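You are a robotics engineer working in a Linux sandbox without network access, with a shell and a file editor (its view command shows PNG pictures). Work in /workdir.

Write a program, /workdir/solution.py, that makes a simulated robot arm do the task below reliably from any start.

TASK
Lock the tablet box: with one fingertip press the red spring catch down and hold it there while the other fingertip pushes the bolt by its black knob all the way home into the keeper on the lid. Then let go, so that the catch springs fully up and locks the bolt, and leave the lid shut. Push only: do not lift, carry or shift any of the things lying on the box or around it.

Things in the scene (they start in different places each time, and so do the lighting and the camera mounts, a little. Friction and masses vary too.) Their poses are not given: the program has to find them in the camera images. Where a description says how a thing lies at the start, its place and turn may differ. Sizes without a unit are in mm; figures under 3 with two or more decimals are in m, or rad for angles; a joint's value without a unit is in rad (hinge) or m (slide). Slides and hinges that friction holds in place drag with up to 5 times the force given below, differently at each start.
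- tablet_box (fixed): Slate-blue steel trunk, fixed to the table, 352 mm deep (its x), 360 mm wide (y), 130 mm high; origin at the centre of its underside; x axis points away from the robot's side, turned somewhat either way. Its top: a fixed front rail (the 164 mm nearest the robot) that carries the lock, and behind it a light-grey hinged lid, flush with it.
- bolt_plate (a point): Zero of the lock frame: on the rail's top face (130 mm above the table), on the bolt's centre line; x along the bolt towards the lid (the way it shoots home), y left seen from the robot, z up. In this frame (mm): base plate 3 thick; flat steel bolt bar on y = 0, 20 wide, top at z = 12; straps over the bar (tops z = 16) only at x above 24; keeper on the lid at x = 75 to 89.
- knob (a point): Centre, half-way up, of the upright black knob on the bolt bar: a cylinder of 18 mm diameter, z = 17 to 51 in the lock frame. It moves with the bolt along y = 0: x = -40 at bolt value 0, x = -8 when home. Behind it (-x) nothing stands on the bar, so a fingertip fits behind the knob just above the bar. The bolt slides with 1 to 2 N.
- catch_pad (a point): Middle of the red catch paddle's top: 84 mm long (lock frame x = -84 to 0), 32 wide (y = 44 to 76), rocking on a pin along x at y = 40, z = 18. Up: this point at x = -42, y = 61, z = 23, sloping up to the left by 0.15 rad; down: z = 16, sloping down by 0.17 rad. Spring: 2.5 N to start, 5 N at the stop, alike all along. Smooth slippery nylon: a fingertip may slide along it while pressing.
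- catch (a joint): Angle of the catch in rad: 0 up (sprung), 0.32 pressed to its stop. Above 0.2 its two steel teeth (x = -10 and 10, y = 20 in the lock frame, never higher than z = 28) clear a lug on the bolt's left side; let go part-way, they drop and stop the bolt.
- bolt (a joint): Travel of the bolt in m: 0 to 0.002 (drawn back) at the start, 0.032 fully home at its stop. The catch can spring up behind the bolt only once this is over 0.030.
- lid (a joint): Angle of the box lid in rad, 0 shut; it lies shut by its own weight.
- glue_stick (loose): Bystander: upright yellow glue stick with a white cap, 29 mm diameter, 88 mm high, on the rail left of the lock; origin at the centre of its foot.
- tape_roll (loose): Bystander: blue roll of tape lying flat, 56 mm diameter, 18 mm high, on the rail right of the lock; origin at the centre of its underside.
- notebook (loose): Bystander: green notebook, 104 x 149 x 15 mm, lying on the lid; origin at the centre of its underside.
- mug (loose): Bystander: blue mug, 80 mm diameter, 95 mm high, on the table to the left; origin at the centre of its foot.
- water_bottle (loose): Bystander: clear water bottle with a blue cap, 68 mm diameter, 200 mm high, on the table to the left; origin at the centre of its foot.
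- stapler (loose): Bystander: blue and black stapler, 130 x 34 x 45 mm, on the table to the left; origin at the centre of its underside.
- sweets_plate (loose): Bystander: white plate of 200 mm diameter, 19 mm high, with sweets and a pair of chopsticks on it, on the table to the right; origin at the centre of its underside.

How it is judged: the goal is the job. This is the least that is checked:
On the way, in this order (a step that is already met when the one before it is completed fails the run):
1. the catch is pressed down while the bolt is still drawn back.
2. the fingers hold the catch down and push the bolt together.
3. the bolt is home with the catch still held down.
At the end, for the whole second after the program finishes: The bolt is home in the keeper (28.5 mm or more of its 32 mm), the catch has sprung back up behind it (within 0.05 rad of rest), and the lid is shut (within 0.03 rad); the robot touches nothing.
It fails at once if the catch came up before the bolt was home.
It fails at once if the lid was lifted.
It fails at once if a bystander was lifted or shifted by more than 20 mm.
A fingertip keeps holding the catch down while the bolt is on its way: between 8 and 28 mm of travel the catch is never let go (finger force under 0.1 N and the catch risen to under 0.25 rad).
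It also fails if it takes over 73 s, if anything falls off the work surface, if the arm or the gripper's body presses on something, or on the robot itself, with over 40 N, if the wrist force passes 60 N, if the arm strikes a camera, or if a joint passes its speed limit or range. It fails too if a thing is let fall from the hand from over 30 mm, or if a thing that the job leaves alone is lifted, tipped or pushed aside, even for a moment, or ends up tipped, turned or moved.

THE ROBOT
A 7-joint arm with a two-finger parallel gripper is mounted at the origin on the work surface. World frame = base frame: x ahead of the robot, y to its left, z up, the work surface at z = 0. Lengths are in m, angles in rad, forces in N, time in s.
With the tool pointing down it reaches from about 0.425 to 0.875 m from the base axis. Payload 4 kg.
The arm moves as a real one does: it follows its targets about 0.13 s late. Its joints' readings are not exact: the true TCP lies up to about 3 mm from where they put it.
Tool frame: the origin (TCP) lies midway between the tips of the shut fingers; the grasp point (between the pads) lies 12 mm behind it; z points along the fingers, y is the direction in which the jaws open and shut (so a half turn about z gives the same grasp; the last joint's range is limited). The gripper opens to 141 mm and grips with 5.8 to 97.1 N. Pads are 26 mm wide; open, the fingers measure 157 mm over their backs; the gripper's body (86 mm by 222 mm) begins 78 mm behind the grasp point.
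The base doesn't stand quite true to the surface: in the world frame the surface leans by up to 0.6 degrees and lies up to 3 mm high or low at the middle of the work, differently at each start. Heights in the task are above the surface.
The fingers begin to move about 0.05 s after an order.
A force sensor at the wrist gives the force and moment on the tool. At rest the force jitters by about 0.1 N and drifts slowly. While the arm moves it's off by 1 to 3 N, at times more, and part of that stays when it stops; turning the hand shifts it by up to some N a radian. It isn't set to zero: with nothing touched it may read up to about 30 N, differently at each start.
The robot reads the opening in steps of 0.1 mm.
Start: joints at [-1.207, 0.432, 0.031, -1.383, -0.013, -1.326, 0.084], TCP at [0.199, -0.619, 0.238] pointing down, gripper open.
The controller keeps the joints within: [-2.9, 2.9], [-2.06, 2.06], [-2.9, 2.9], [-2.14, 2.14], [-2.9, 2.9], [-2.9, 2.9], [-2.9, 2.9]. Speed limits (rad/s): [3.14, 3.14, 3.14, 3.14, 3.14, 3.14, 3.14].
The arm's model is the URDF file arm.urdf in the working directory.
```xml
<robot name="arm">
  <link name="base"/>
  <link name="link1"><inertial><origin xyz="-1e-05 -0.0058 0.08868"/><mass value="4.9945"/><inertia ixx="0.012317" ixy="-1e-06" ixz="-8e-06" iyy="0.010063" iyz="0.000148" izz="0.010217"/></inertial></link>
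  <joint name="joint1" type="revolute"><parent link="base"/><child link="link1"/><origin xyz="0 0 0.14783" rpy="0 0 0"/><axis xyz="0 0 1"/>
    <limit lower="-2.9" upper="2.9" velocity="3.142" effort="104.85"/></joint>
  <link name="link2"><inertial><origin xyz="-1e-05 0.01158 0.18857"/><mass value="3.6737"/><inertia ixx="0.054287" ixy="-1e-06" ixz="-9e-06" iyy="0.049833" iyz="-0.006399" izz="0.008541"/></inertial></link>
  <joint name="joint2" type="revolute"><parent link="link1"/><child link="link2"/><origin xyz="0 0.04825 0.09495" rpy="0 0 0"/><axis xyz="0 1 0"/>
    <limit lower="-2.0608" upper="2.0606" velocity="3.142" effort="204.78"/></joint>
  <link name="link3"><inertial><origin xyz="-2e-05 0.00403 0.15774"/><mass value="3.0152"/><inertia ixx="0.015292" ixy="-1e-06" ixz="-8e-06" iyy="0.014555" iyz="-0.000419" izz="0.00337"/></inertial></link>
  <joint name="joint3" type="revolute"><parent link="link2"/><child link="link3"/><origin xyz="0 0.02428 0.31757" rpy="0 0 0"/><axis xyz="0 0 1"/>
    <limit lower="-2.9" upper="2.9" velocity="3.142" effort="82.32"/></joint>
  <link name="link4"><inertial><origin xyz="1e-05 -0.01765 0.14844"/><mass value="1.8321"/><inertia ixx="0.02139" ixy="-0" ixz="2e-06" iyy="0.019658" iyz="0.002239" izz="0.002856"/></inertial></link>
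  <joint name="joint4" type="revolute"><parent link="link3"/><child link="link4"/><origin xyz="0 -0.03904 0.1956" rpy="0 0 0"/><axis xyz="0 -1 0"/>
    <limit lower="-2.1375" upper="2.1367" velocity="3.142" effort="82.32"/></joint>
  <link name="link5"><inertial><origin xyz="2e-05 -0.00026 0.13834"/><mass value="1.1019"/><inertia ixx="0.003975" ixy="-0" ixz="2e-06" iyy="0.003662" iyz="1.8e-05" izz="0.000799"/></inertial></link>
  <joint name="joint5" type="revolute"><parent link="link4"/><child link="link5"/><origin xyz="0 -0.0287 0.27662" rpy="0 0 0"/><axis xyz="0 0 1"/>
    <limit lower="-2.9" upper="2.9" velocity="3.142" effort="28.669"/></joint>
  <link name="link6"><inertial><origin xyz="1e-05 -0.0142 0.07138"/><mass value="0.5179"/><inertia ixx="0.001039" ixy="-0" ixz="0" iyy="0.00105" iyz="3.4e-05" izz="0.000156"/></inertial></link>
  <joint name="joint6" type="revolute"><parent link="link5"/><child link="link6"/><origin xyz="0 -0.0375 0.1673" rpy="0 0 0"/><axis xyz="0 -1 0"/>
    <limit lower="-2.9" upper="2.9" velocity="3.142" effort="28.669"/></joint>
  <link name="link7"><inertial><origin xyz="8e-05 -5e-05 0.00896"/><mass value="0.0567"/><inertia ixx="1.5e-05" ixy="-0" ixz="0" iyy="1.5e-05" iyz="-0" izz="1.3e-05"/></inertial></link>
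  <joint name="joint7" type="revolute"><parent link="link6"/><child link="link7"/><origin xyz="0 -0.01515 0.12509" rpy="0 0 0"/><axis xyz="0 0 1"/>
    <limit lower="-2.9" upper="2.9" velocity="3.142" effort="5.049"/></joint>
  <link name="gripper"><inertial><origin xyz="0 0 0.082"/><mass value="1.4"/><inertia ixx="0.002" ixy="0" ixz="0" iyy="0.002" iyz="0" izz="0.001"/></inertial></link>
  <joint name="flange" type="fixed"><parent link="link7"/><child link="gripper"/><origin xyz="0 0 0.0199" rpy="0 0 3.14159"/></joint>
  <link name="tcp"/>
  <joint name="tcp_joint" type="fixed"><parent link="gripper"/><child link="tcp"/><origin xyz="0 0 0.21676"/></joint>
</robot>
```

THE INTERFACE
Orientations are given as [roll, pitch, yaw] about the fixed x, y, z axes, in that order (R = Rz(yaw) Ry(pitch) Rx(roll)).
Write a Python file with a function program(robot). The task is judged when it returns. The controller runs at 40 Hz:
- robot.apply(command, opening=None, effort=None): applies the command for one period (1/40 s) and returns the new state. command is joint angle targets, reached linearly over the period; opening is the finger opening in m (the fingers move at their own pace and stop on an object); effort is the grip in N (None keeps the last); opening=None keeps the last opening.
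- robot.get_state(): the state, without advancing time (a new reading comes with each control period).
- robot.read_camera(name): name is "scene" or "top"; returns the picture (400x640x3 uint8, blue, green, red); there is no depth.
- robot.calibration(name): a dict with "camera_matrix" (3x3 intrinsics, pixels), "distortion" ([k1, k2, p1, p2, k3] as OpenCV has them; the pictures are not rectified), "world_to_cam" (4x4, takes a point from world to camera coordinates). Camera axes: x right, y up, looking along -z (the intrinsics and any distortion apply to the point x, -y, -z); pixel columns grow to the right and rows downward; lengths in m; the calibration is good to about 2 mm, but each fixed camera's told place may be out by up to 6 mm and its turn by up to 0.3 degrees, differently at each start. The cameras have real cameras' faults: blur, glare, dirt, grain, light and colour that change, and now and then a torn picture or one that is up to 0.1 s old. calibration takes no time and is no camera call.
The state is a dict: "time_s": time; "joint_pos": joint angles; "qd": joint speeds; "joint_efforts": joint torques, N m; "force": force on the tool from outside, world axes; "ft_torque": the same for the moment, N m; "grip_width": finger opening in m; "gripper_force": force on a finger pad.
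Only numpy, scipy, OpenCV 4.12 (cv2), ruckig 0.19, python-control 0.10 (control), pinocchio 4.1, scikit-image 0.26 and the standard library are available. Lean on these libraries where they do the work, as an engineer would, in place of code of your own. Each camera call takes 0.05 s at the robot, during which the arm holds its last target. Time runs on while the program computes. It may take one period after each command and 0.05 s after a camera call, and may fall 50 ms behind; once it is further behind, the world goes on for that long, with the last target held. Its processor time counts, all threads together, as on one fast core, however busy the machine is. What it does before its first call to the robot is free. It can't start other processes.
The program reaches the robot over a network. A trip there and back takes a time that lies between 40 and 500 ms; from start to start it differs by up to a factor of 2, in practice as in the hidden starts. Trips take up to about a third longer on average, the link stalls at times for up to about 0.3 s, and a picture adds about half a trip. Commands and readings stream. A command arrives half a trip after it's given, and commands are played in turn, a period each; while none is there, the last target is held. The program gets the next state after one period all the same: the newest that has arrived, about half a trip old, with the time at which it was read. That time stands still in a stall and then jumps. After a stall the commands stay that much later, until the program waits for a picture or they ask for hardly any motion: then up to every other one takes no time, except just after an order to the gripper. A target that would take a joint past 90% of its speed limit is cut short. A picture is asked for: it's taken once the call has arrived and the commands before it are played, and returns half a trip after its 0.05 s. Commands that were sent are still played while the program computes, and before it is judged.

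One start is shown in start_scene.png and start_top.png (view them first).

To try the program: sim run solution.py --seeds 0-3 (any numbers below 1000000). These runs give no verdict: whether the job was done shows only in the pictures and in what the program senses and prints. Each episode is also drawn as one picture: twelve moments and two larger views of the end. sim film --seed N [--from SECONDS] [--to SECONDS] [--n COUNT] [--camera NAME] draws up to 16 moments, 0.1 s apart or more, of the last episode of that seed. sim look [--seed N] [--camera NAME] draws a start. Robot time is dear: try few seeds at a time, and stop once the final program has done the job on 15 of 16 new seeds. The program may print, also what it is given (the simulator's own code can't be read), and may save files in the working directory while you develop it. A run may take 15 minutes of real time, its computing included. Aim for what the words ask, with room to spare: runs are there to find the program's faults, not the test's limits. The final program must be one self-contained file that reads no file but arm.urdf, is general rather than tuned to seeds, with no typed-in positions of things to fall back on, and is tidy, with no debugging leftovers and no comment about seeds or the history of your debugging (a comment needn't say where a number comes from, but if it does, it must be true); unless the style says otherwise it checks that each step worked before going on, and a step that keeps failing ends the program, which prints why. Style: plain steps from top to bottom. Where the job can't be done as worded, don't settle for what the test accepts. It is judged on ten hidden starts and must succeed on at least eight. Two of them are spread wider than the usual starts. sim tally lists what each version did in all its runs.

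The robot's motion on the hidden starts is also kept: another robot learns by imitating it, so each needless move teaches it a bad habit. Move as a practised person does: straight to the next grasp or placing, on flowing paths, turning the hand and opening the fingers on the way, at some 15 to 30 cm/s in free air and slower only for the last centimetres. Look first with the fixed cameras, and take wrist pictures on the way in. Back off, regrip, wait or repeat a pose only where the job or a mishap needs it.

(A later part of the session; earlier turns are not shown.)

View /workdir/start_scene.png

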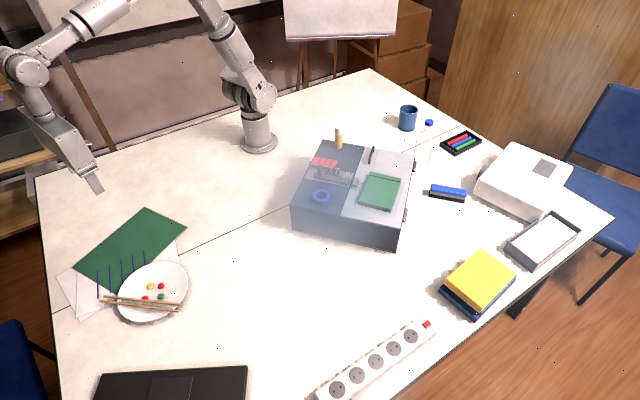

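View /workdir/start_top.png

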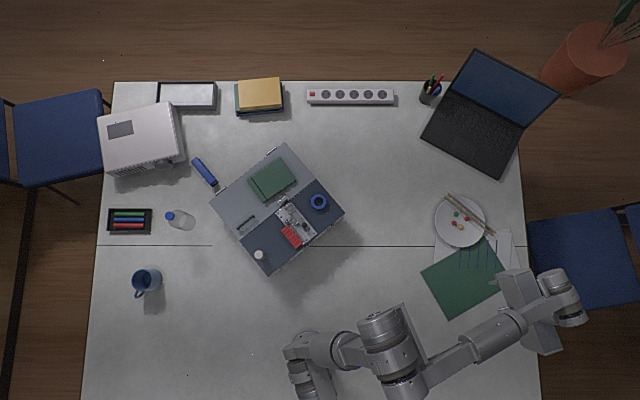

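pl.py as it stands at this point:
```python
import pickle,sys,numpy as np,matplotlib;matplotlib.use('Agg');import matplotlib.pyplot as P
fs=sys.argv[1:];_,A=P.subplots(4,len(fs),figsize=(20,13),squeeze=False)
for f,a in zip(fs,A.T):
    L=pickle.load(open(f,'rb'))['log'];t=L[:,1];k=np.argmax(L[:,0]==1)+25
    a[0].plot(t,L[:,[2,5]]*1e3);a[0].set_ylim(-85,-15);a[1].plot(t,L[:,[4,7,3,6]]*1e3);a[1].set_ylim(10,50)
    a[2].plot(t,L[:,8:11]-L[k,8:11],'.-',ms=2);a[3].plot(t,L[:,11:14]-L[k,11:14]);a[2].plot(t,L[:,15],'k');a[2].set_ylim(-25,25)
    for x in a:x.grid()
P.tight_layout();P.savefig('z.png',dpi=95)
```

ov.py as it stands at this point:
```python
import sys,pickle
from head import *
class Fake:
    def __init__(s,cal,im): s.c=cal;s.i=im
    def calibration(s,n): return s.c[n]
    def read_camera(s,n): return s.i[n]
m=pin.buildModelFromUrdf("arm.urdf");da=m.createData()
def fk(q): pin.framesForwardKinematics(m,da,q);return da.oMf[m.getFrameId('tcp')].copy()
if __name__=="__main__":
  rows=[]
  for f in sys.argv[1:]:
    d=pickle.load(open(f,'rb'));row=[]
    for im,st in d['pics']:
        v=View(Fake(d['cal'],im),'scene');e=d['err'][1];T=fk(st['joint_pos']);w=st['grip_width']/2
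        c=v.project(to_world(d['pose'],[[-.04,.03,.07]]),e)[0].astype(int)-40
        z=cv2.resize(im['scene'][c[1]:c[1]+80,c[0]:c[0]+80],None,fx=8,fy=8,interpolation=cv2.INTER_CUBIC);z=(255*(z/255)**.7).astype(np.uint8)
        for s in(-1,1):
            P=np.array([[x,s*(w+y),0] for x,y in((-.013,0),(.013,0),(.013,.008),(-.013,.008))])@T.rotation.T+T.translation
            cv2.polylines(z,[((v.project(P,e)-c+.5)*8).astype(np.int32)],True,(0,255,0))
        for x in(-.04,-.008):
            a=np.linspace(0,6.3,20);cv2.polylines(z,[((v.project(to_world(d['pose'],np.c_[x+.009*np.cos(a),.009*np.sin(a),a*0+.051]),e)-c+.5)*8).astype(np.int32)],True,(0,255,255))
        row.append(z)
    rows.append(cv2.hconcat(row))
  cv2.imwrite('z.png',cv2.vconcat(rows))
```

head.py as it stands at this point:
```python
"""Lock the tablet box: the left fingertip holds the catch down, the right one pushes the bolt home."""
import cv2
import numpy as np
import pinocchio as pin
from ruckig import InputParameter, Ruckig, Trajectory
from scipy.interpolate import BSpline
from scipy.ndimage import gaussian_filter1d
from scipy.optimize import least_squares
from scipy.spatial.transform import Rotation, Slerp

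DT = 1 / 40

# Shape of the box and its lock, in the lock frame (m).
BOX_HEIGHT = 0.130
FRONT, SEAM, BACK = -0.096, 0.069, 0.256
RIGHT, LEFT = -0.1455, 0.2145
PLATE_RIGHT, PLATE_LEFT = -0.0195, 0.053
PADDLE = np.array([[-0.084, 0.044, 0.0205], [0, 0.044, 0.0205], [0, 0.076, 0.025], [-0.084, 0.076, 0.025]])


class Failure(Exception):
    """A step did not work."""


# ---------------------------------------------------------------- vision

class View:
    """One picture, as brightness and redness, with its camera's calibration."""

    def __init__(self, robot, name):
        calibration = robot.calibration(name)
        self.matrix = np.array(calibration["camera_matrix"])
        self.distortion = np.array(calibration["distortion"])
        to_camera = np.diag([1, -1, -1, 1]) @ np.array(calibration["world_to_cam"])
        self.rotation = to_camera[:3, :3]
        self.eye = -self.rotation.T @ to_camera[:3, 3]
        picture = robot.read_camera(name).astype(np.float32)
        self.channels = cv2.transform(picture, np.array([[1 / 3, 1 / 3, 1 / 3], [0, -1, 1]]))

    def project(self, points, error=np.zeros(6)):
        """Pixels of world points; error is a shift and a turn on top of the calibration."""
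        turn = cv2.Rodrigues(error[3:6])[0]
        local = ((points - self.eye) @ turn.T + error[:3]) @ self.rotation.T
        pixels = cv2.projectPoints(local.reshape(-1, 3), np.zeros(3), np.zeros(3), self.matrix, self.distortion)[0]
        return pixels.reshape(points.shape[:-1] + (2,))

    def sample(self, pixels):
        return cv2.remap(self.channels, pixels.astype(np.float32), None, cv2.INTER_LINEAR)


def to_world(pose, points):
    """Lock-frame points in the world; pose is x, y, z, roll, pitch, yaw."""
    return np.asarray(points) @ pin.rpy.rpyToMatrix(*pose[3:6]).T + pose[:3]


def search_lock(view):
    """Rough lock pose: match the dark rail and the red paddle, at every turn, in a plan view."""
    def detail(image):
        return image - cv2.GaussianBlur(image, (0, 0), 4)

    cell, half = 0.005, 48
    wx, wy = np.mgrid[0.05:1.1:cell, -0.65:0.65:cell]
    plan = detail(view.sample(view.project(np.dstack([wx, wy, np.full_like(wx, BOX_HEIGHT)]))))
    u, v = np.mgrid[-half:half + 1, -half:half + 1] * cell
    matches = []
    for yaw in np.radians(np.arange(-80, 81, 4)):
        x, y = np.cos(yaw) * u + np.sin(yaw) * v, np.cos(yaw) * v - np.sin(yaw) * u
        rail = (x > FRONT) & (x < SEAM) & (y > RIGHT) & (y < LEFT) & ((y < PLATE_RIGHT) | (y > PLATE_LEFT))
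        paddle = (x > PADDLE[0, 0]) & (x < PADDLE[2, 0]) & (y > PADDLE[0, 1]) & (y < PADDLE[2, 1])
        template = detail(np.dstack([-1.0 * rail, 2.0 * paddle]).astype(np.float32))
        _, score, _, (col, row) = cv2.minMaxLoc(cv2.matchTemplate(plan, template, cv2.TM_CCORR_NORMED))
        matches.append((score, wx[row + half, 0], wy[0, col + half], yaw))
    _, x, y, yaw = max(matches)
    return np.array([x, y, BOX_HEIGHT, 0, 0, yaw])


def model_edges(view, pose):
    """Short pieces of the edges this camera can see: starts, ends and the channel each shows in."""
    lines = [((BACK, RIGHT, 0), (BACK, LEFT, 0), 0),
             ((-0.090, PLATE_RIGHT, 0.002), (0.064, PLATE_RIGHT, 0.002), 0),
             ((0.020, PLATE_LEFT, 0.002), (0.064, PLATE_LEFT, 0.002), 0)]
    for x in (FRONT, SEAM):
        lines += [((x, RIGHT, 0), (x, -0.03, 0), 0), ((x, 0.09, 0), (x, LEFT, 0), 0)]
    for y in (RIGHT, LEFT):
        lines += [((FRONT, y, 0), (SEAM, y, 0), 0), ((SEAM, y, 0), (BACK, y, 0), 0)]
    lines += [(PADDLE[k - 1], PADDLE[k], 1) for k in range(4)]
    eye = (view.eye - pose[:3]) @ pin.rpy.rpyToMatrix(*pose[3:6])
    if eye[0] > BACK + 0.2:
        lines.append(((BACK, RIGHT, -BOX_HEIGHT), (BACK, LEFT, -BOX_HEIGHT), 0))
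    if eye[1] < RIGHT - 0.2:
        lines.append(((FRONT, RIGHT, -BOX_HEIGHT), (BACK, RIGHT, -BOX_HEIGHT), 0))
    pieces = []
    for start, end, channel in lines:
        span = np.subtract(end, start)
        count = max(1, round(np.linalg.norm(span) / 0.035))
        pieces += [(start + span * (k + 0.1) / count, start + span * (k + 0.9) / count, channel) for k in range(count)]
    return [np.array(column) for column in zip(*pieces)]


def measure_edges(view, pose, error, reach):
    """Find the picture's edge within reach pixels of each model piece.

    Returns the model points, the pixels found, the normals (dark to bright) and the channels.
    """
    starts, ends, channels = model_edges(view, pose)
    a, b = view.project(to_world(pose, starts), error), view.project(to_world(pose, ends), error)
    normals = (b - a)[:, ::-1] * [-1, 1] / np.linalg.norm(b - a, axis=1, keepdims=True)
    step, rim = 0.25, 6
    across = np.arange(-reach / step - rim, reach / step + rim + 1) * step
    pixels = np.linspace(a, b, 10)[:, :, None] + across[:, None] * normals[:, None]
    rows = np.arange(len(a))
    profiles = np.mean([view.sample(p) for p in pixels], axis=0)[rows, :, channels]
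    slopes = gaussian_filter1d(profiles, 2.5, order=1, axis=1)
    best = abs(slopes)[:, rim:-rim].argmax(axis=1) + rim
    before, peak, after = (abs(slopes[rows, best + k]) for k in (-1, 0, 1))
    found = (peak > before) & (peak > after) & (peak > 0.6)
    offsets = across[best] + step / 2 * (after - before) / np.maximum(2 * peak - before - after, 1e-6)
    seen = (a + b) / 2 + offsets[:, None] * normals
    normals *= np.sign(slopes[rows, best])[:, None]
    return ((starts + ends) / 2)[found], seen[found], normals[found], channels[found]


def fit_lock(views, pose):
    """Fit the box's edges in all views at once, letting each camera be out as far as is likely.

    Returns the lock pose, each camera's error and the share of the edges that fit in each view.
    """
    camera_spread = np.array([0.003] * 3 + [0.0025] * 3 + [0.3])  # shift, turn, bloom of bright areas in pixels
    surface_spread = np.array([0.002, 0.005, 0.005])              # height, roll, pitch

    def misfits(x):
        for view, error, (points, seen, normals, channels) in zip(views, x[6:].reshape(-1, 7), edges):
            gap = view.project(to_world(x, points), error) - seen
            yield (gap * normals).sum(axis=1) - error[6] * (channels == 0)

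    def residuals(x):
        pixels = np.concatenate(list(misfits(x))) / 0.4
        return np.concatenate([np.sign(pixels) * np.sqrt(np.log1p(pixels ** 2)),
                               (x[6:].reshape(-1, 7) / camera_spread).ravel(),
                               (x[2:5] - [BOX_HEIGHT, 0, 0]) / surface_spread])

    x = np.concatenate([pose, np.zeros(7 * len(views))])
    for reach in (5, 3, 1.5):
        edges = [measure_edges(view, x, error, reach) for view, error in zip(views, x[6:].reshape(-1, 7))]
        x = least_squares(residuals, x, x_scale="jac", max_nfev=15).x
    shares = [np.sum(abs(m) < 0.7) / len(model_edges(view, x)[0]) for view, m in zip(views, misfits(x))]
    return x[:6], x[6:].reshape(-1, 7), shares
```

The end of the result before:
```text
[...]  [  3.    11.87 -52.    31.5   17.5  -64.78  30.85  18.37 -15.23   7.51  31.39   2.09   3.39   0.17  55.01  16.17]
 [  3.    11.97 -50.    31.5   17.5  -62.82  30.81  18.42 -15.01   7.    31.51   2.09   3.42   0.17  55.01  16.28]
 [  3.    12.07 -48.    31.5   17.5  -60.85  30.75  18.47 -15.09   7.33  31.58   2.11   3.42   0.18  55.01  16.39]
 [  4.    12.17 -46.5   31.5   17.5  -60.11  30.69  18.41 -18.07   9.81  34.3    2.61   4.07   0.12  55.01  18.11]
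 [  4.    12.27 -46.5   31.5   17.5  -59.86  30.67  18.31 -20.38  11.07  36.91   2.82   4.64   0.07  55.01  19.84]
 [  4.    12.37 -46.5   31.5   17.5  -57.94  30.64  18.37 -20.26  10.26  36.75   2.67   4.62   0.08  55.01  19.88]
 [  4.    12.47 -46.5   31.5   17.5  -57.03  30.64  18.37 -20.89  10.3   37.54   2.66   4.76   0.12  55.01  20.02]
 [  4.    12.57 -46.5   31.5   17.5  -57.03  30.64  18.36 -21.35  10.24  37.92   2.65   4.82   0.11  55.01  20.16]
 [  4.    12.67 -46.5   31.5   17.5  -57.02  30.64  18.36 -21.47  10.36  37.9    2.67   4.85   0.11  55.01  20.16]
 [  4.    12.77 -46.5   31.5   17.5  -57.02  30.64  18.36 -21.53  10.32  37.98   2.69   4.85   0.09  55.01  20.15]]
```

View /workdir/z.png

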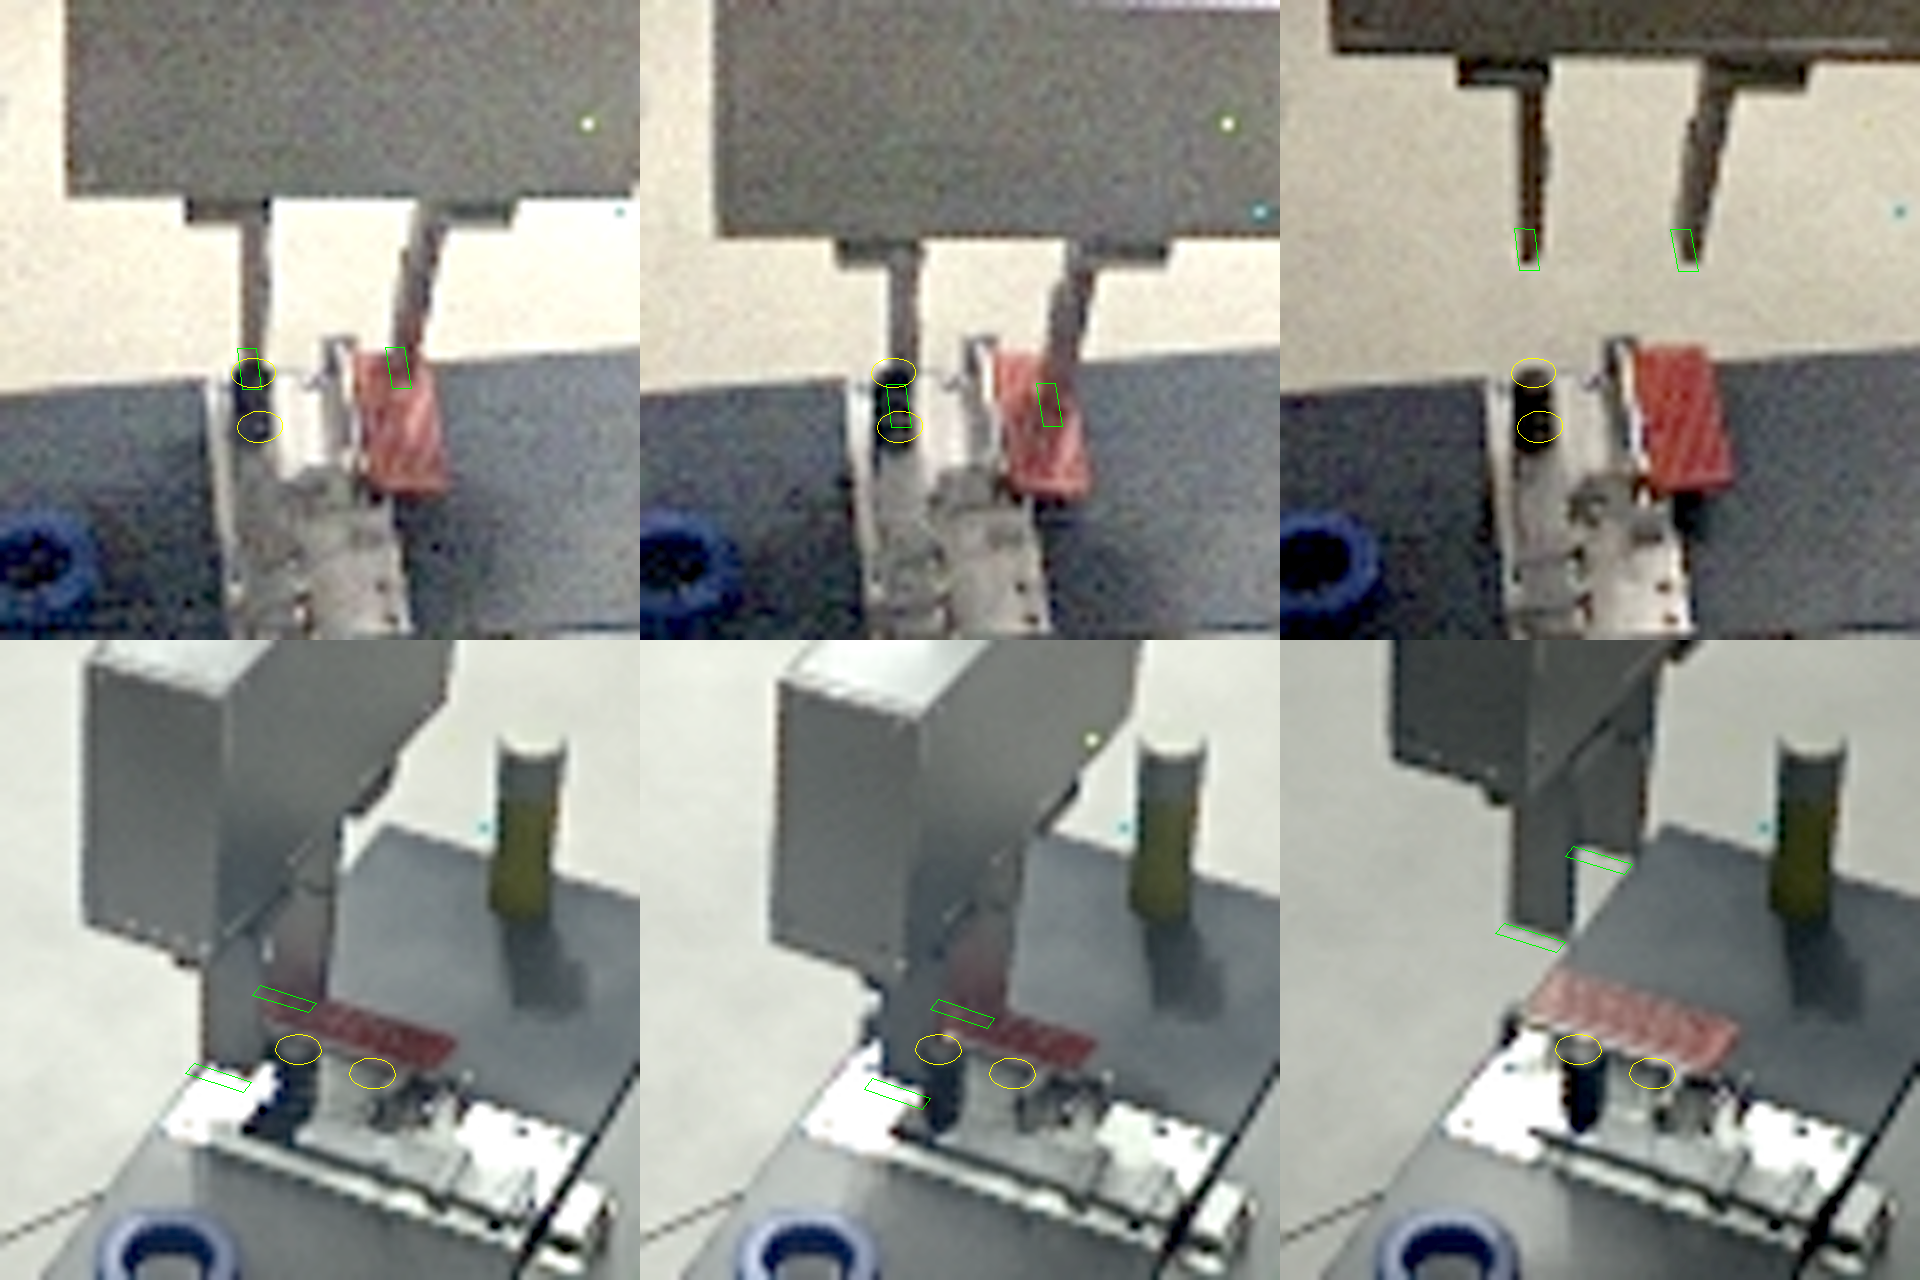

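```bash
cd /workdir; python3 - <<'E'
h=open('head.py').read()
h=h.replace('import cv2\n','from collections import namedtuple\n\nimport cv2\n',1)
h=h.replace('''

class Failure''','''PIN_Y = 0.040
SLOPE_UP, SLOPE_DOWN = 0.151, 0.172  # of the paddle's top, sprung and pressed

# The hand at the lock; positions are those of the TCP in the lock frame.
FINGER_THICKNESS = 0.008
FINGER_SPACING = 0.064    # between the middles of the fingertips
ROLL = 0.09               # keeps the right fingertip clear of the bolt bar
START_X = -0.077          # right finger well behind the knob
HOME_X = -0.030           # right finger against the knob with the bolt home
HOVER_Z = 0.038           # left fingertip a little above the paddle
TIP_STIFFNESS = 13000     # N/m, of the give that the joint readings do not show


class Failure''',1)
t='''
def find_lock(robot):
    """The lock's pose from both fixed cameras."""
    for _ in range(5):
        views = [View(robot, "top"), View(robot, "scene")]
        pose, errors, shares = fit_lock(views, search_lock(views[0]))
        if np.mean(shares) > 0.65:
            pose[3:5] = 0  # the surface leans less than the cameras can tell
            return pose
    raise Failure("the box was not found in the pictures")


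# ---------------------------------------------------------------- arm

Reading = namedtuple("Reading", "time position force pad_force")


class Hand:
    """Moves the TCP in the lock frame and keeps what the robot senses, in that frame."""

    def __init__(self, robot, model, lock_pose):
        self.robot, self.model, self.data = robot, model, model.createData()
        self.tcp = model.getFrameId("tcp")
        self.lock = pin.SE3(pin.rpy.rpyToMatrix(*lock_pose[3:]), lock_pose[:3])
        state = robot.get_state()
        self.joints = np.array(state["joint_pos"])
        start = self.pose_at(self.joints)
        self.target, self.rotation = start.translation.copy(), start.rotation.copy()
        self.readings = []
        self.record(state)

    def pose_at(self, joints):
        pin.framesForwardKinematics(self.model, self.data, joints)
        return self.lock.actInv(self.data.oMf[self.tcp])

    def solve(self, position, rotation):
        """Joint angles for a pose, near the present ones and with the elbow kept up."""
        joints, freedom = self.joints, np.array([1, 1, 0.1, 1, 1, 1, 1])
        for _ in range(100):
            error = pin.log6(self.pose_at(joints).actInv(pin.SE3(rotation, position))).vector
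            if abs(error).max() < 1e-6:
                return joints
            jacobian = pin.computeFrameJacobian(self.model, self.data, joints, self.tcp)
            change = freedom * (np.linalg.pinv(jacobian * freedom) @ error)
            joints = joints + change / max(1, abs(change).max() / 0.2)
        raise Failure("the lock is out of reach")

    def record(self, state):
        position = self.pose_at(np.array(state["joint_pos"])).translation.copy()
        force = self.lock.rotation.T @ state["force"]
        self.now = Reading(state["time_s"], position, force, 2 * state["gripper_force"])  # sum of both pads
        self.readings.append(self.now)

    def step_to(self, position):
        self.target = np.array(position)
        self.joints = self.solve(self.target, self.rotation)
        self.record(self.robot.apply(self.joints, opening=FINGER_SPACING - FINGER_THICKNESS))

    def glide(self, goal, speed):
        """A short, slow, straight move."""
        count = int(np.linalg.norm(goal - self.target) / (speed * DT)) + 1
        for position in np.linspace(self.target, goal, count + 1)[1:]:
            self.step_to(position)

    def sweep(self, corners, rotation, start_speed=0.0, end_speed=0.0):
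        """A flowing move that rounds the corners, turns the hand on the way and is slower up and down."""
        corners = [self.target, *corners]
        knots = np.r_[0, 0, np.linspace(0, 1, len(corners) - 1), 1, 1]
        path = BSpline(knots, corners, 2)(np.linspace(0, 1, 500))
        stretch = 2.0
        distance = np.r_[0, np.cumsum(np.linalg.norm(np.diff(path, axis=0) * [1, 1, stretch], axis=1))]
        request, timing = InputParameter(1), Trajectory(1)
        request.current_velocity, request.target_velocity = [stretch * start_speed], [stretch * end_speed]
        request.target_position = [distance[-1]]
        request.max_velocity, request.max_acceleration, request.max_jerk = [0.29], [0.6], [3.0]
        Ruckig(1).calculate(request, timing)
        turn = Slerp([0, 1], Rotation.from_matrix([self.rotation, rotation]))
        for time in np.arange(DT, timing.duration + DT, DT):
            covered = timing.at_time(min(time, timing.duration))[0][0]
            self.rotation = turn(ease(covered / (0.85 * distance[-1]))).as_matrix()
            self.step_to([np.interp(covered, distance, axis) for axis in path.T])


def ease(share):
    share = np.clip(share, 0, 1)
    return share * share * (3 - 2 * share)


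def tip_height(reading):
    """TCP height with the give under the fingertip's load taken out."""
    return reading.position[2] + reading.pad_force / TIP_STIFFNESS


def reading_before(hand, axis, distance):
    """The latest reading taken at least this far from here along an axis."""
    return next(r for r in reversed(hand.readings) if abs(r.position[axis] - hand.now.position[axis]) > distance)


# ---------------------------------------------------------------- steps

Press = namedtuple("Press", "y stop_z travel spring_force force_zero")


def choose_stance(hand):
    """The hand's rotation at the lock, and how much sooner it then meets the knob.

    The hand leans over the knob only where the lock is too close for the elbow to fold.
    """
    upright = np.diag([-1.0, 1, -1])
    for lean in np.arange(0, 0.3, 0.02):
        rotation = pin.rpy.rpyToMatrix(-ROLL, lean, 0) @ upright
        overhang = 0.03 * np.tan(lean)
        joints = hand.solve(np.array([START_X - overhang, FINGER_SPACING / 2, 0.010]), rotation)
        if np.all(abs(joints) < hand.model.upperPositionLimit - 0.04):
            return rotation, overhang
    raise Failure("the lock is out of reach")


def approach(hand, hover, rotation):
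    """Fly in above the knob and curve down behind it."""
    above = hover + [0, 0, 0.05]
    towards_start = (hand.target - above) / np.linalg.norm(hand.target - above)
    hand.sweep([above + 0.2 * towards_start + [0, 0, 0.015], above, hover], rotation, end_speed=0.015)
    if abs(hand.robot.get_state()["grip_width"] + FINGER_THICKNESS - FINGER_SPACING) > 0.003:
        raise Failure("the fingers did not reach their spacing")


def feel_catch(hand):
    """Lower the left fingertip until it meets something hard. Returns None if it meets nothing."""
    first = len(hand.readings)

    def lower(speed, lead):
        room = hand.target[2] - (hand.now.position[2] - lead)
        hand.step_to(hand.target - [0, 0, np.clip(room, 0, speed * DT)])
        return hand.target[2] > 0.006 and len(hand.readings) < first + 8 / DT

    while hand.now.pad_force < 0.1:
        if not lower(0.015, lead=0.007):
            return None
    touch_z = (hand.readings[-2].position[2] + tip_height(hand.now)) / 2
    force_zero = np.mean([r.force for r in hand.readings[-11:-1]], axis=0)
    while lower(0.006, lead=0.0045):
        before = reading_before(hand, 2, 0.0005)
        if hand.now.pad_force > 18 or (before.pad_force > 1 and hand.now.pad_force > before.pad_force + 2):
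            stop_z = tip_height(hand.now)
            return Press(hand.now.position[1], stop_z, touch_z - stop_z, before.pad_force, force_zero)
    return None


def press_catch(hand):
    """Press the catch to its stop; if the fingertip lands beside the paddle, move over and try again."""
    for _ in range(3):
        press = feel_catch(hand)
        if press and press.travel > 0.003:
            return press
        on_pin = press and press.stop_z > 0.017
        lifted = np.r_[hand.target[:2], HOVER_Z + 0.01]
        over = lifted + [0, 0.014 if on_pin else -0.014, 0]
        hand.sweep([lifted, over, over - [0, 0, 0.01]], hand.rotation, end_speed=0.015)
    raise Failure("the catch did not go down")


def push_bolt(hand, press, home_x):
    """Slide along the pressed paddle until the bolt is at its stop. Returns the catch's stop height there."""
    # The paddle's travel tells how far from the pin the fingertip is, and so where the knob's line lies.
    lever = press.travel / (SLOPE_UP + SLOPE_DOWN) - FINGER_THICKNESS / 4
    shift = FINGER_SPACING - PIN_Y - lever
    hold_force = press.spring_force * lever / (lever + shift) + 2.5
    hand.glide(np.r_[hand.target[:2], press.stop_z - hold_force / TIP_STIFFNESS], 0.025)
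    start, lift = hand.target, 0.0

    while hand.target[0] < home_x + 0.03:
        x = hand.target[0] + DT * np.interp(hand.target[0] - home_x, [-0.014, -0.004], [0.025, 0.009])
        aside = shift * ease((x - start[0]) / 0.012)
        last_time = hand.now.time
        hand.step_to([x, start[1] + aside, start[2] - SLOPE_DOWN * aside + lift])
        now = hand.now
        if now.time == last_time:
            continue

        # Pushing bends the arm down onto the paddle: keep the hold light, but never let the catch rise.
        force = now.force - press.force_zero
        stop_z = press.stop_z - SLOPE_DOWN * (now.position[1] - press.y)
        risen = now.position[2] + force[2] / TIP_STIFFNESS - stop_z
        lift += 1.2 * DT * ((force[2] - hold_force) / TIP_STIFFNESS - max(0.0, risen - 0.0008))

        near_home = now.position[0] > home_x - 0.014
        if near_home and reading_before(hand, 0, 0.0012).force[0] - now.force[0] > 5:
            if risen > 0.002 and force[2] < hold_force:
                raise Failure("the catch rose and stopped the bolt")
            return stop_z + risen
        if np.linalg.norm(force) > 40:
            raise Failure("the bolt jammed")
    raise Failure("the finger missed the knob")


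def let_go(hand):
    """Take the load off the knob, let the catch follow the fingertip up, and rise clear."""
    x, _, z = hand.now.position
    hand.glide(np.array([x - 0.002, hand.target[1], z + 0.001]), 0.04)
    hand.glide(hand.target + [-0.002, 0, 0.008], 0.03)
    hand.sweep([hand.target + [-0.004, 0, 0.02], hand.target + [-0.006, 0, 0.05]], hand.rotation, start_speed=0.03)


def check_locked(hand, stop_z):
    """The catch follows the fingertip all the way up only if the bolt is home."""
    parting_z = tip_height(next(r for r in reversed(hand.readings) if r.pad_force > 0.1))
    full_travel = (SLOPE_UP + SLOPE_DOWN) * (FINGER_SPACING - PIN_Y)
    if parting_z - stop_z < 0.65 * full_travel:
        raise Failure("the catch did not spring up behind the bolt")


def program(robot):
    cv2.setNumThreads(1)
    model = pin.buildModelFromUrdf("arm.urdf")
    try:
        hand = Hand(robot, model, find_lock(robot))
        rotation, overhang = choose_stance(hand)
        approach(hand, np.array([START_X - overhang, FINGER_SPACING / 2, HOVER_Z]), rotation)
        press = press_catch(hand)
        try:
            stop_z = push_bolt(hand, press, HOME_X - overhang)
        finally:
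            let_go(hand)
        check_locked(hand, stop_z)
        print("The box is locked.")
    except Failure as failure:
        print(f"Stopped: {failure}.")
'''
open('solution.py','w').write(h+t)
E
cat > dev_tail.py <<'E'

import pickle
_D=dict(pics=[]);_log=[];_ph=[0]
def _wrap(name,ph=None):
    f=globals()[name]
    def g(*a,**k):
        if ph is not None:_ph[0]=ph
        _D[name+'_a']=a;r=f(*a,**k);_D[name]=r;return r
    globals()[name]=g
for n,p in(('fit_lock',None),('choose_stance',0),('press_catch',1),('push_bolt',3),('let_go',5)):_wrap(n,p)
_st=Hand.step_to
def _s(h,p):
    _st(h,p);_D['h']=h;s=h.robot.get_state();_log.append(np.r_[_ph[0],h.now.time,h.target,h.now.position,h.now.force,h.lock.rotation.T@s['ft_torque'],s['grip_width'],h.now.pad_force,h.joints])
Hand.step_to=_s
_fl=find_lock
def find_lock(r):
    p=_fl(r).copy();p[:3]=to_world(p,OFFSET);return p
_pr=program
def program(robot):
    _pr(robot);h=_D['h'];pose,err,sh=_D['fit_lock'];L=np.array(_log);p=_D.get('press_catch')
    print('pose',np.round(pose[:3]*1e3,1),round(np.degrees(pose[5]),1),np.round(sh,2),'overhang',round(_D['choose_stance'][1]*1e3,1),'t',round(L[-1,1],1))
    if p:
        P=L[L[:,0]==3];F=P[:,8:11]-p.force_zero;ris=P[:,7]+F[:,2]/13000-p.stop_z+.172*(P[:,6]-p.y)
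        print('travel %.1f ey %.1f stopz %.1f spring %.1f homex %.1f risen max %.2f minFz %.1f'%(p.travel*1e3,p.travel/.323*1e3-26,p.stop_z*1e3,p.spring_force,P[-1,5]*1e3,ris.max()*1e3,F[:,2].min()))
    if 'push_bolt' in _D: print('rise %.1f'%(1e3*(tip_height(next(r for r in reversed(h.readings) if r.pad_force>.1))-_D['push_bolt'])))
    for k in range(8):robot.apply(h.joints)
    im={'scene':robot.read_camera('scene')}
    fn="data/r%03d_%03d.pkl"%(pose[0]*1e3,pose[1]*1e3+500);print(fn)
    pickle.dump(dict(log=L,pics=[(im,robot.get_state())],pose=pose,err=err,press=p and tuple(p),ch=[v.channels for v in _D['fit_lock_a'][0]],cal={n:robot.calibration(n) for n in("top","scene")}),open(fn,"wb"))
E
cat > dev.sh <<'E'
(cat solution.py; echo "OFFSET=[${2:-0,0,0}]"; cat dev_tail.py) > dev.py; sim run dev.py --seeds $1
E
sed -i 's/==1)+25/==1)+12/' pl.py
cat > kin.py <<'E'
from solution import *
model=pin.buildModelFromUrdf("arm.urdf")
class R:
    def __init__(s): s.q=np.array([-1.207,0.432,0.031,-1.383,-0.013,-1.326,0.084]);s.Q=[]
    def get_state(s): return dict(joint_pos=s.q,time_s=0,force=np.zeros(3),gripper_force=0,grip_width=.056)
    def apply(s,q,opening): s.q=q;s.Q.append(q);return s.get_state()
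for x,y in((.42,0),(.46,-.2),(.46,.2),(.65,0)):
  for a in(-60,0,60):
    r=R();h=Hand(r,model,np.array([x,y,.13,0,0,np.radians(a)]));ro,o=choose_stance(h);approach(h,np.array([START_X-o,.032,HOVER_Z]),ro)
    Q=np.array(r.Q);P=np.array([k.position for k in h.readings]);low=P[P[:,2]<.066]
    print(x,y,a,round(o*1e3,1),len(Q)*DT,abs(Q).max(0).round(2),abs(np.diff(Q,axis=0)).max().round(3)*40,np.linalg.norm(low[0,:2]-P[-1,:2]).round(4))
E
python3 kin.py && sh dev.sh 0-2
```

```text
Traceback (most recent call last):
  File "/workdir/kin.py", line 9, in <module>
    r=R();h=Hand(r,model,np.array([x,y,.13,0,0,np.radians(a)]));ro,o=choose_stance(h);approach(h,np.array([START_X-o,.032,HOVER_Z]),ro)
                                                                     ~~~~~~~~~~~~~^^^
  File "/workdir/solution.py", line 277, in choose_stance
    raise Failure("the lock is out of reach")
solution.Failure: the lock is out of reach
```

```bash
cd /workdir; sed -i 's/np.diag(\[-1.0, 1, -1\])/np.diag([1.0, -1, -1])/' solution.py; python3 kin.py && sh dev.sh 0-2 && python3 pl.py data/r*.pkl
```

```text
0.42 0 -60 0.0 3.4250000000000003 [1.21 0.43 0.04 2.01 0.05 1.33 1.39] 0.76 0.0084
0.42 0 0 6.7 3.1750000000000003 [1.21 0.43 0.04 2.06 0.11 1.38 0.28] 0.8400000000000001 0.0102
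Traceback (most recent call last):
  File "/workdir/kin.py", line 9, in <module>
    r=R();h=Hand(r,model,np.array([x,y,.13,0,0,np.radians(a)]));ro,o=choose_stance(h);approach(h,np.array([START_X-o,.032,HOVER_Z]),ro)
                                                                     ~~~~~~~~~~~~~^^^
  File "/workdir/solution.py", line 277, in choose_stance
    raise Failure("the lock is out of reach")
solution.Failure: the lock is out of reach
```

```bash
cd /workdir; cat > k2.py <<'E'
from ov import *
for r,a in((.40,0),(.38,.7),(.36,0),(.35,.8)):
  for q3 in(-.9,-.6,-.3,0,.3,.6,.9,1.2):
    R=pin.rpy.rpyToMatrix(-.09,0,a)@np.diag([1.,-1,-1]);T=pin.SE3(R,np.array([r,0,.145]))
    s=least_squares(lambda q:np.r_[pin.log6(fk(q).actInv(T)).vector,q[2]-q3],[0,0,q3,-2,0,-1,0]);print(r,a,s.x.round(2),round(s.cost,8))
E
python3 k2.py
```

```text
0.4 0 [ 0.99  0.31 -0.9  -1.99  0.18 -0.98  0.01] 0.0
0.4 0 [ 0.76  0.18 -0.6  -2.03  0.02 -0.97  0.15] 0.0
0.4 0 [ 0.49  0.11 -0.3  -2.07 -0.07 -0.98  0.22] 0.0
0.4 0 [ 0.2   0.06  0.   -2.12 -0.11 -0.98  0.26] 0.0
0.4 0 [-0.09  0.02  0.3  -2.16 -0.11 -0.98  0.28] 0.0
0.4 0 [-0.38 -0.02  0.6  -2.2  -0.09 -0.98  0.28] 0.0
0.4 0 [-0.67 -0.07  0.9  -2.24 -0.04 -0.97  0.26] 0.0
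0.4 0 [-0.97 -0.15  1.2  -2.25  0.06 -0.96  0.19] 0.0
0.38 0.7 [ 1.07  0.17 -0.9  -2.08  0.07 -0.91 -0.56] 0.0
0.38 0.7 [ 0.8   0.08 -0.6  -2.12 -0.04 -0.91 -0.47] 0.0
0.38 0.7 [ 0.51  0.02 -0.3  -2.16 -0.09 -0.92 -0.44] 0.0
0.38 0.7 [ 0.2  -0.02 -0.   -2.2  -0.1  -0.92 -0.44] 0.0
0.38 0.7 [-0.1  -0.06  0.3  -2.24 -0.08 -0.92 -0.46] 0.0
0.38 0.7 [-0.4  -0.11  0.6  -2.28 -0.02 -0.91 -0.49] 0.0
0.38 0.7 [-0.71 -0.18  0.9  -2.3   0.08 -0.91 -0.57] 0.0
0.38 0.7 [-1.06 -0.31  1.2  -2.31  0.27 -0.91 -0.74] 0.0
0.36 0 [ 1.09  0.18 -0.9  -2.08  0.06 -0.97  0.16] 0.0
0.36 0 [ 0.82  0.08 -0.6  -2.12 -0.05 -0.97  0.25] 0.0
0.36 0 [ 0.53  0.03 -0.3  -2.16 -0.1  -0.98  0.28] 0.0
0.36 0 [ 0.22 -0.02 -0.   -2.2  -0.11 -0.98  0.28] 0.0
0.36 0 [-0.08 -0.06  0.3  -2.24 -0.09 -0.98  0.27] 0.0
0.36 0 [-0.38 -0.11  0.6  -2.28 -0.03 -0.97  0.23] 0.0
0.36 0 [-0.69 -0.17  0.9  -2.3   0.06 -0.97  0.17] 0.0
0.36 0 [-1.04 -0.3   1.2  -2.31  0.24 -0.97  0.01] 0.0
0.35 0.8 [ 1.17  0.04 -0.9  -2.16 -0.06 -0.91 -0.49] 0.0
0.35 0.8 [ 0.86 -0.01 -0.6  -2.19 -0.1  -0.92 -0.48] 0.0
0.35 0.8 [ 0.54 -0.05 -0.3  -2.22 -0.11 -0.92 -0.5 ] 0.0
0.35 0.8 [ 0.22 -0.09  0.   -2.26 -0.09 -0.92 -0.53] 0.0
0.35 0.8 [-0.1  -0.13  0.3  -2.3  -0.05 -0.91 -0.58] 0.0
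0.35 0.8 [-0.42 -0.18  0.6  -2.33  0.04 -0.91 -0.65] 0.0
0.35 0.8 [-0.75 -0.27  0.9  -2.35  0.18 -0.91 -0.77] 0.0
0.35 0.8 [-1.17 -0.48  1.2  -2.35  0.47 -0.96 -1.07] 0.0
```

```bash
cd /workdir; python3 - <<'E'
s=open('kin.py').read()
s=s.replace("for x,y in((.42,0),(.46,-.2),(.46,.2),(.65,0)):\n  for a in(-60,0,60):","for rr,az in((.5,0),(.52,-25),(.52,25),(.72,0)):\n  for a in(az-45,az,az+20,az+45):\n    x,y=rr*np.array([np.cos(np.radians(az)),np.sin(np.radians(az))])-pin.rpy.rpyToMatrix(0,0,np.radians(a))[:2,:2]@[.08,.035]")
open('kin.py','w').write(s)
E
python3 kin.py && sh dev.sh 0-2 && python3 pl.py data/r*.pkl
```

View /workdir/z.png

```text
0.418682720163547 0.031819805153394644 -45 0.0 3.475 [1.21 0.43 0.05 2.06 0.06 1.33 1.23] 0.8400000000000001 0.0099
0.42 -0.035 0 7.3 3.075 [1.21 0.43 0.04 2.06 0.12 1.38 0.2 ] 0.8400000000000001 0.0086
Traceback (most recent call last):
  File "/workdir/kin.py", line 10, in <module>
    r=R();h=Hand(r,model,np.array([x,y,.13,0,0,np.radians(a)]));ro,o=choose_stance(h);approach(h,np.array([START_X-o,.032,HOVER_Z]),ro)
                                                                     ~~~~~~~~~~~~~^^^
  File "/workdir/solution.py", line 277, in choose_stance
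    raise Failure("the lock is out of reach")
solution.Failure: the lock is out of reach
```

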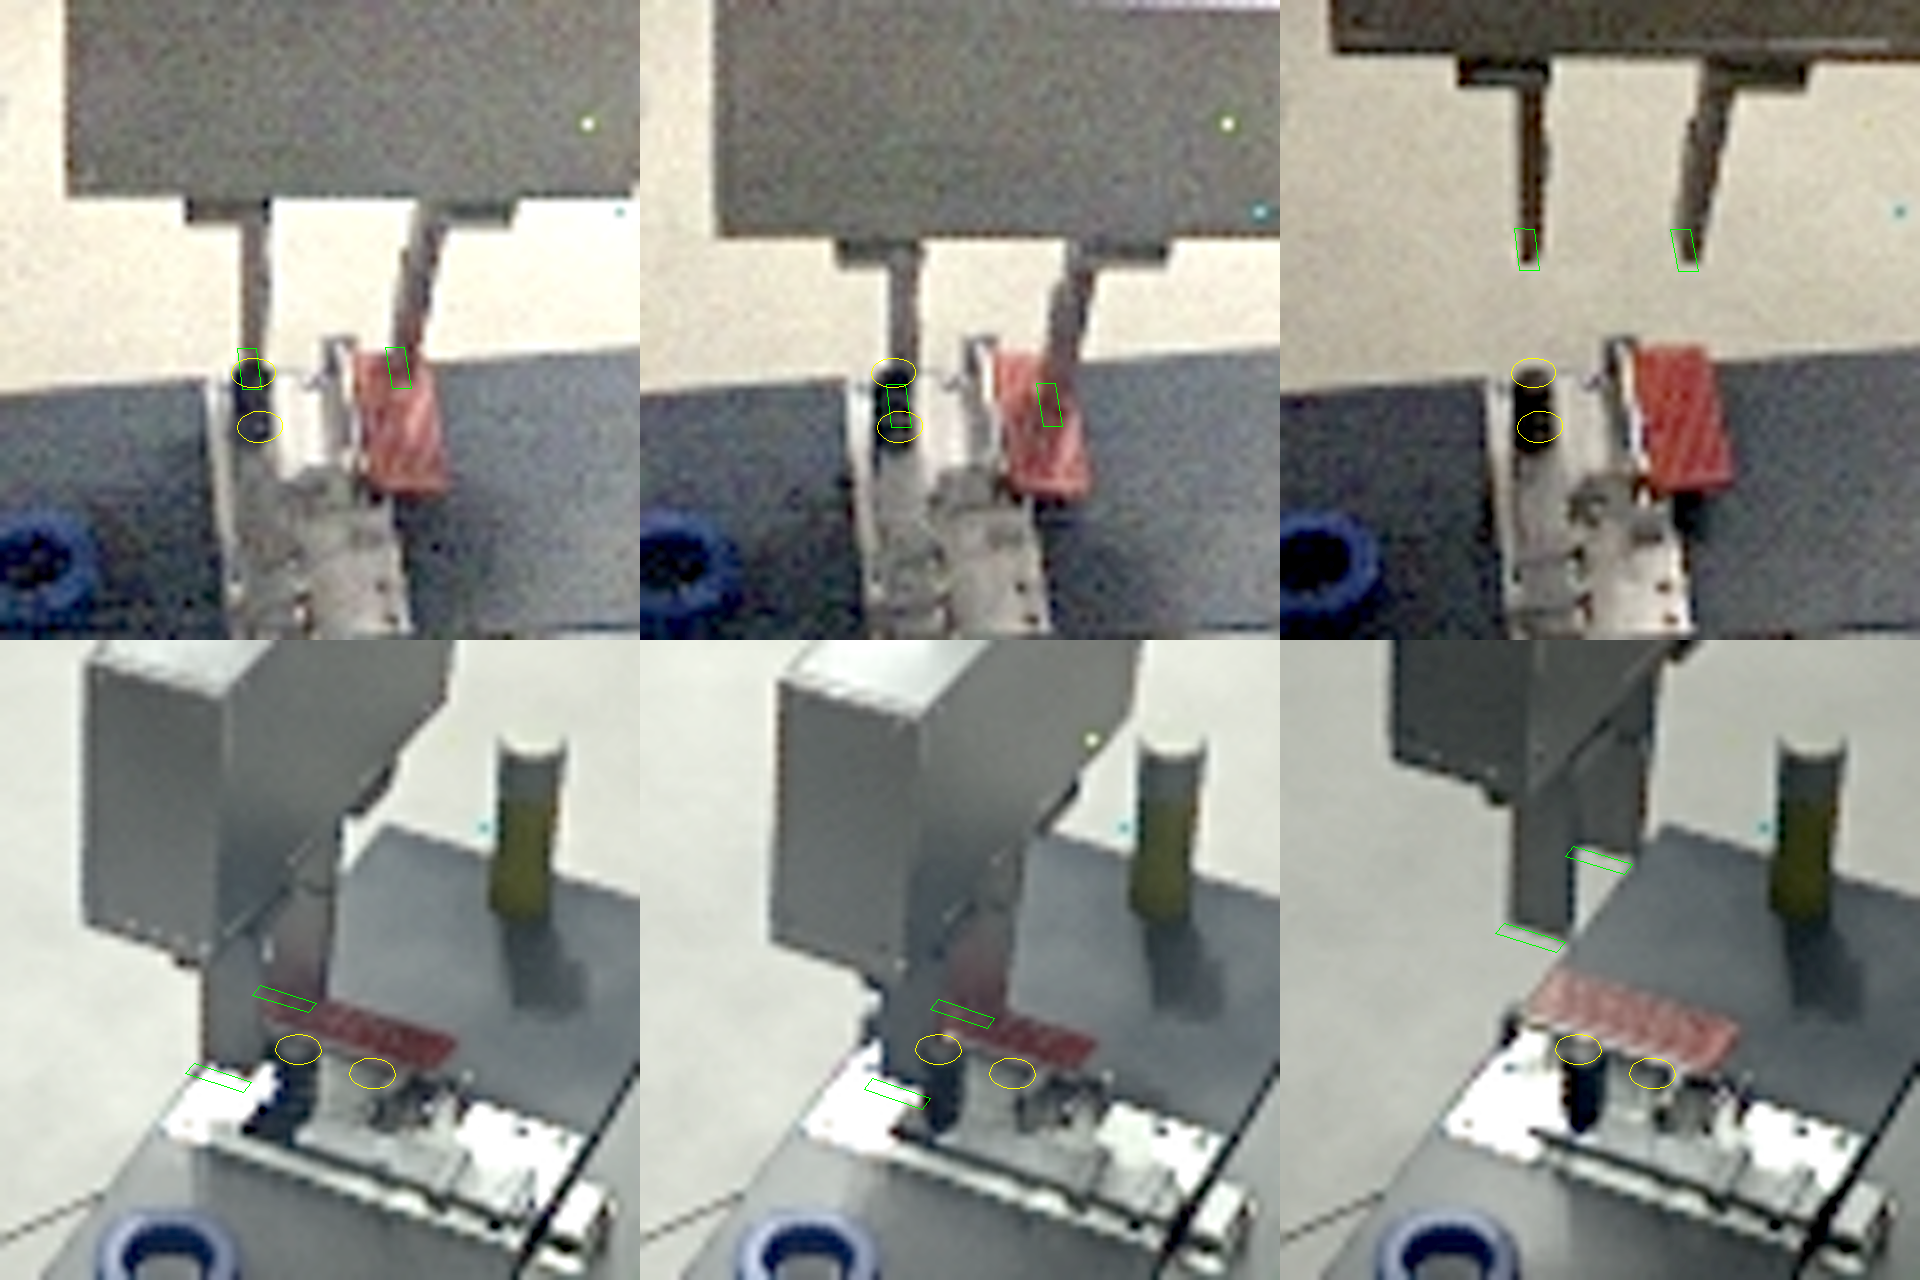

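```bash
cd /workdir; python3 - <<'E'
s=open('solution.py').read()
def rep(a,b):
    global s
    assert s.count(a)==1,a
    s=s.replace(a,b)
a=s.index('    def solve(');b=s.index('    def record(')
s=s[:a]+'''    def solve(self, position, rotation, swing):
        """Joint angles for a pose, near the present ones; swing is joint 3, which moves the elbow aside."""
        joints, free = self.joints.copy(), [0, 1, 3, 4, 5, 6]
        joints[2] = swing
        for _ in range(100):
            error = pin.log6(self.pose_at(joints).actInv(pin.SE3(rotation, position))).vector
            if abs(error).max() < 1e-6:
                return joints
            jacobian = pin.computeFrameJacobian(self.model, self.data, joints, self.tcp)
            change = np.linalg.solve(jacobian[:, free], error)
            joints[free] += change / max(1, abs(change).max() / 0.2)
        raise Failure("the lock is out of reach")

'''+s[b:]
rep("start.rotation.copy()\n","start.rotation.copy()\n        self.swing = self.joints[2]\n")
rep("self.solve(self.target, self.rotation)","self.solve(self.target, self.rotation, self.swing)")
rep("def sweep(self, corners, rotation, start_speed","def sweep(self, corners, stance=None, start_speed")
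rep("rounds the corners, turns the hand on the way and is slower up and down.","rounds the corners, is slower up and down, and takes the stance on the way.")
rep("        turn = Slerp([0, 1], Rotation.from_matrix([self.rotation, rotation]))\n","        rotation, swing = self.rotation, self.swing\n")
rep("            self.rotation = turn(ease(covered / (0.85 * distance[-1]))).as_matrix()\n","""            if stance:
                share = ease(covered / (0.85 * distance[-1]))
                self.rotation = rotation @ pin.exp3(share * pin.log3(rotation.T @ stance.rotation))
                self.swing = swing + share * (stance.swing - swing)
""")
rep("from scipy.spatial.transform import Rotation, Slerp\n","")
a=s.index('def choose_stance');b=s.index('    above = hover')
s=s[:a]+'''def choose_stance(hand):
    """How to hold the arm at the lock.

    Where the lock is too close for the elbow to fold, the elbow swings aside and the hand leans
    over the knob, which it then meets sooner by the overhang.
    """
    for amount in np.linspace(0, 1, 21):
        lean, swing = 0.15 * amount, -0.9 * amount
        rotation = pin.rpy.rpyToMatrix(np.pi - ROLL, lean, 0)
        overhang = 0.03 * np.tan(lean)
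        joints = hand.solve(np.array([START_X - overhang, FINGER_SPACING / 2, 0.010]), rotation, swing)
        if np.all(abs(joints) < hand.model.upperPositionLimit - 0.035):
            return Stance(rotation, swing, overhang)
    raise Failure("the lock is out of reach")


def approach(hand, stance):
    """Fly in above the knob and curve down behind it."""
    hover = np.array([START_X - stance.overhang, FINGER_SPACING / 2, HOVER_Z])
'''+s[b:]
rep('Press = namedtuple','Stance = namedtuple("Stance", "rotation swing overhang")\nPress = namedtuple')
rep("above, hover], rotation,","above, hover], stance,")
s=s.replace("], hand.rotation, ","], ")
rep("""        rotation, overhang = choose_stance(hand)
        approach(hand, np.array([START_X - overhang, FINGER_SPACING / 2, HOVER_Z]), rotation)
""","""        stance = choose_stance(hand)
        approach(hand, stance)
""")
rep("HOME_X - overhang","HOME_X - stance.overhang")
open('solution.py','w').write(s)
E
sed -i "s/\['choose_stance'\]\[1\]/['choose_stance'][2]/" dev_tail.py; sed -i 's/ro,o=choose_stance(h);approach.*/st=choose_stance(h);o=st.overhang;approach(h,st)/; s/print(x,y,a/print(rr,az,a/' kin.py
python3 kin.py && sh dev.sh 0-2 && python3 pl.py data/r*.pkl
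```

```text
0.5 0 -45 0.0 3.475 [1.21 0.43 0.03 2.05 0.06 1.33 1.22] 0.8799999999999999 0.0099
0.5 0 0 2.9 3.075 [1.21 0.43 0.59 2.06 0.12 1.33 0.22] 1.36 0.0088
0.5 0 20 3.2 2.9000000000000004 [1.21 0.43 0.63 2.06 0.14 1.33 0.4 ] 1.36 0.009
0.5 0 45 1.8 2.75 [1.21 0.43 0.36 2.06 0.11 1.33 0.93] 1.08 0.0096
0.52 -25 -70 0.0 2.9250000000000003 [1.21 0.43 0.03 1.98 0.06 1.33 1.21] 0.72 0.0085
0.52 -25 -25 2.0 2.5500000000000003 [1.21 0.43 0.4  2.06 0.08 1.33 0.22] 1.08 0.0096
0.52 -25 -5 2.3 2.375 [1.21 0.43 0.45 2.06 0.1  1.33 0.35] 1.1600000000000001 0.0084
0.52 -25 20 0.9 2.15 [1.21 0.43 0.18 2.06 0.08 1.33 0.89] 1.32 0.0078
0.52 25 -20 0.0 3.975 [1.21 0.43 0.03 2.17 0.06 1.33 1.21] 1.08 0.0102
0.52 25 25 2.0 3.575 [1.21 0.43 0.4  2.12 0.17 1.33 0.22] 1.36 0.0095
0.52 25 45 2.3 3.45 [1.21 0.43 0.45 2.08 0.18 1.33 0.42] 1.32 0.009
0.52 25 70 0.9 3.4000000000000004 [1.21 0.43 0.18 2.06 0.09 1.33 1.02] 0.96 0.008
0.72 0 -45 0.0 3.7750000000000004 [1.21 0.47 0.03 1.81 0.06 1.33 1.08] 0.64 0.0084
0.72 0 0 0.0 3.35 [1.21 0.43 0.03 1.82 0.1  1.33 0.18] 0.64 0.0099
0.72 0 20 0.0 3.225 [1.21 0.43 0.03 1.79 0.1  1.33 0.4 ] 0.64 0.0089
0.72 0 45 0.0 3.1500000000000004 [1.21 0.43 0.03 1.71 0.07 1.33 0.93] 0.8799999999999999 0.0084
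seed 0: ran (14.0 s, 0.24 s of it while the program computed)
  peaks (forces smoothed over 0.04 s; joint_speed as a share of its limit): {'wrist_N': 28.48, 'joint_speed': 0.24}
  printed:
    The box is locked.
    pose [502.9 -37.  129.2] -26.5 [0.95 0.97] overhang 0.0 t 12.1
    travel 9.4 ey 3.0 stopz 21.0 spring 4.2 homex -26.3 risen max 0.65 minFz 7.1
    rise 7.1
    data/r502_463.pkl
seed 1: ran (13.62 s, 0.28 s of it while the program computed)
  peaks (forces smoothed over 0.04 s; joint_speed as a share of its limit): {'wrist_N': 25.19, 'joint_speed': 0.26}
  printed:
    The box is locked.
    pose [566.1  59.2 124.9] 29.8 [0.98 0.98] overhang 0.0 t 11.7
    travel 11.4 ey 9.3 stopz 21.3 spring 3.1 homex -31.1 risen max 0.25 minFz 6.1
    rise 8.2
    data/r566_559.pkl
seed 2: ran (13.53 s, 0.28 s of it while the program computed)
  peaks (forces smoothed over 0.04 s; joint_speed as a share of its limit): {'wrist_N': 23.94, 'joint_speed': 0.24}
  printed:
    The box is locked.
    pose [ 457.  -125.1  126.8] -42.7 [0.98 0.88] overhang 0.0 t 11.6
    travel 10.1 ey 5.1 stopz 19.1 spring 3.8 homex -28.3 risen max 0.44 minFz 6.7
    rise 6.8
    data/r457_374.pkl
seed 0 drawn, picture: /workdir/pics/film_13_0.png
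seed 1 drawn, picture: /workdir/pics/film_13_1.png
seed 2 drawn, picture: /workdir/pics/film_13_2.png
3 run
```

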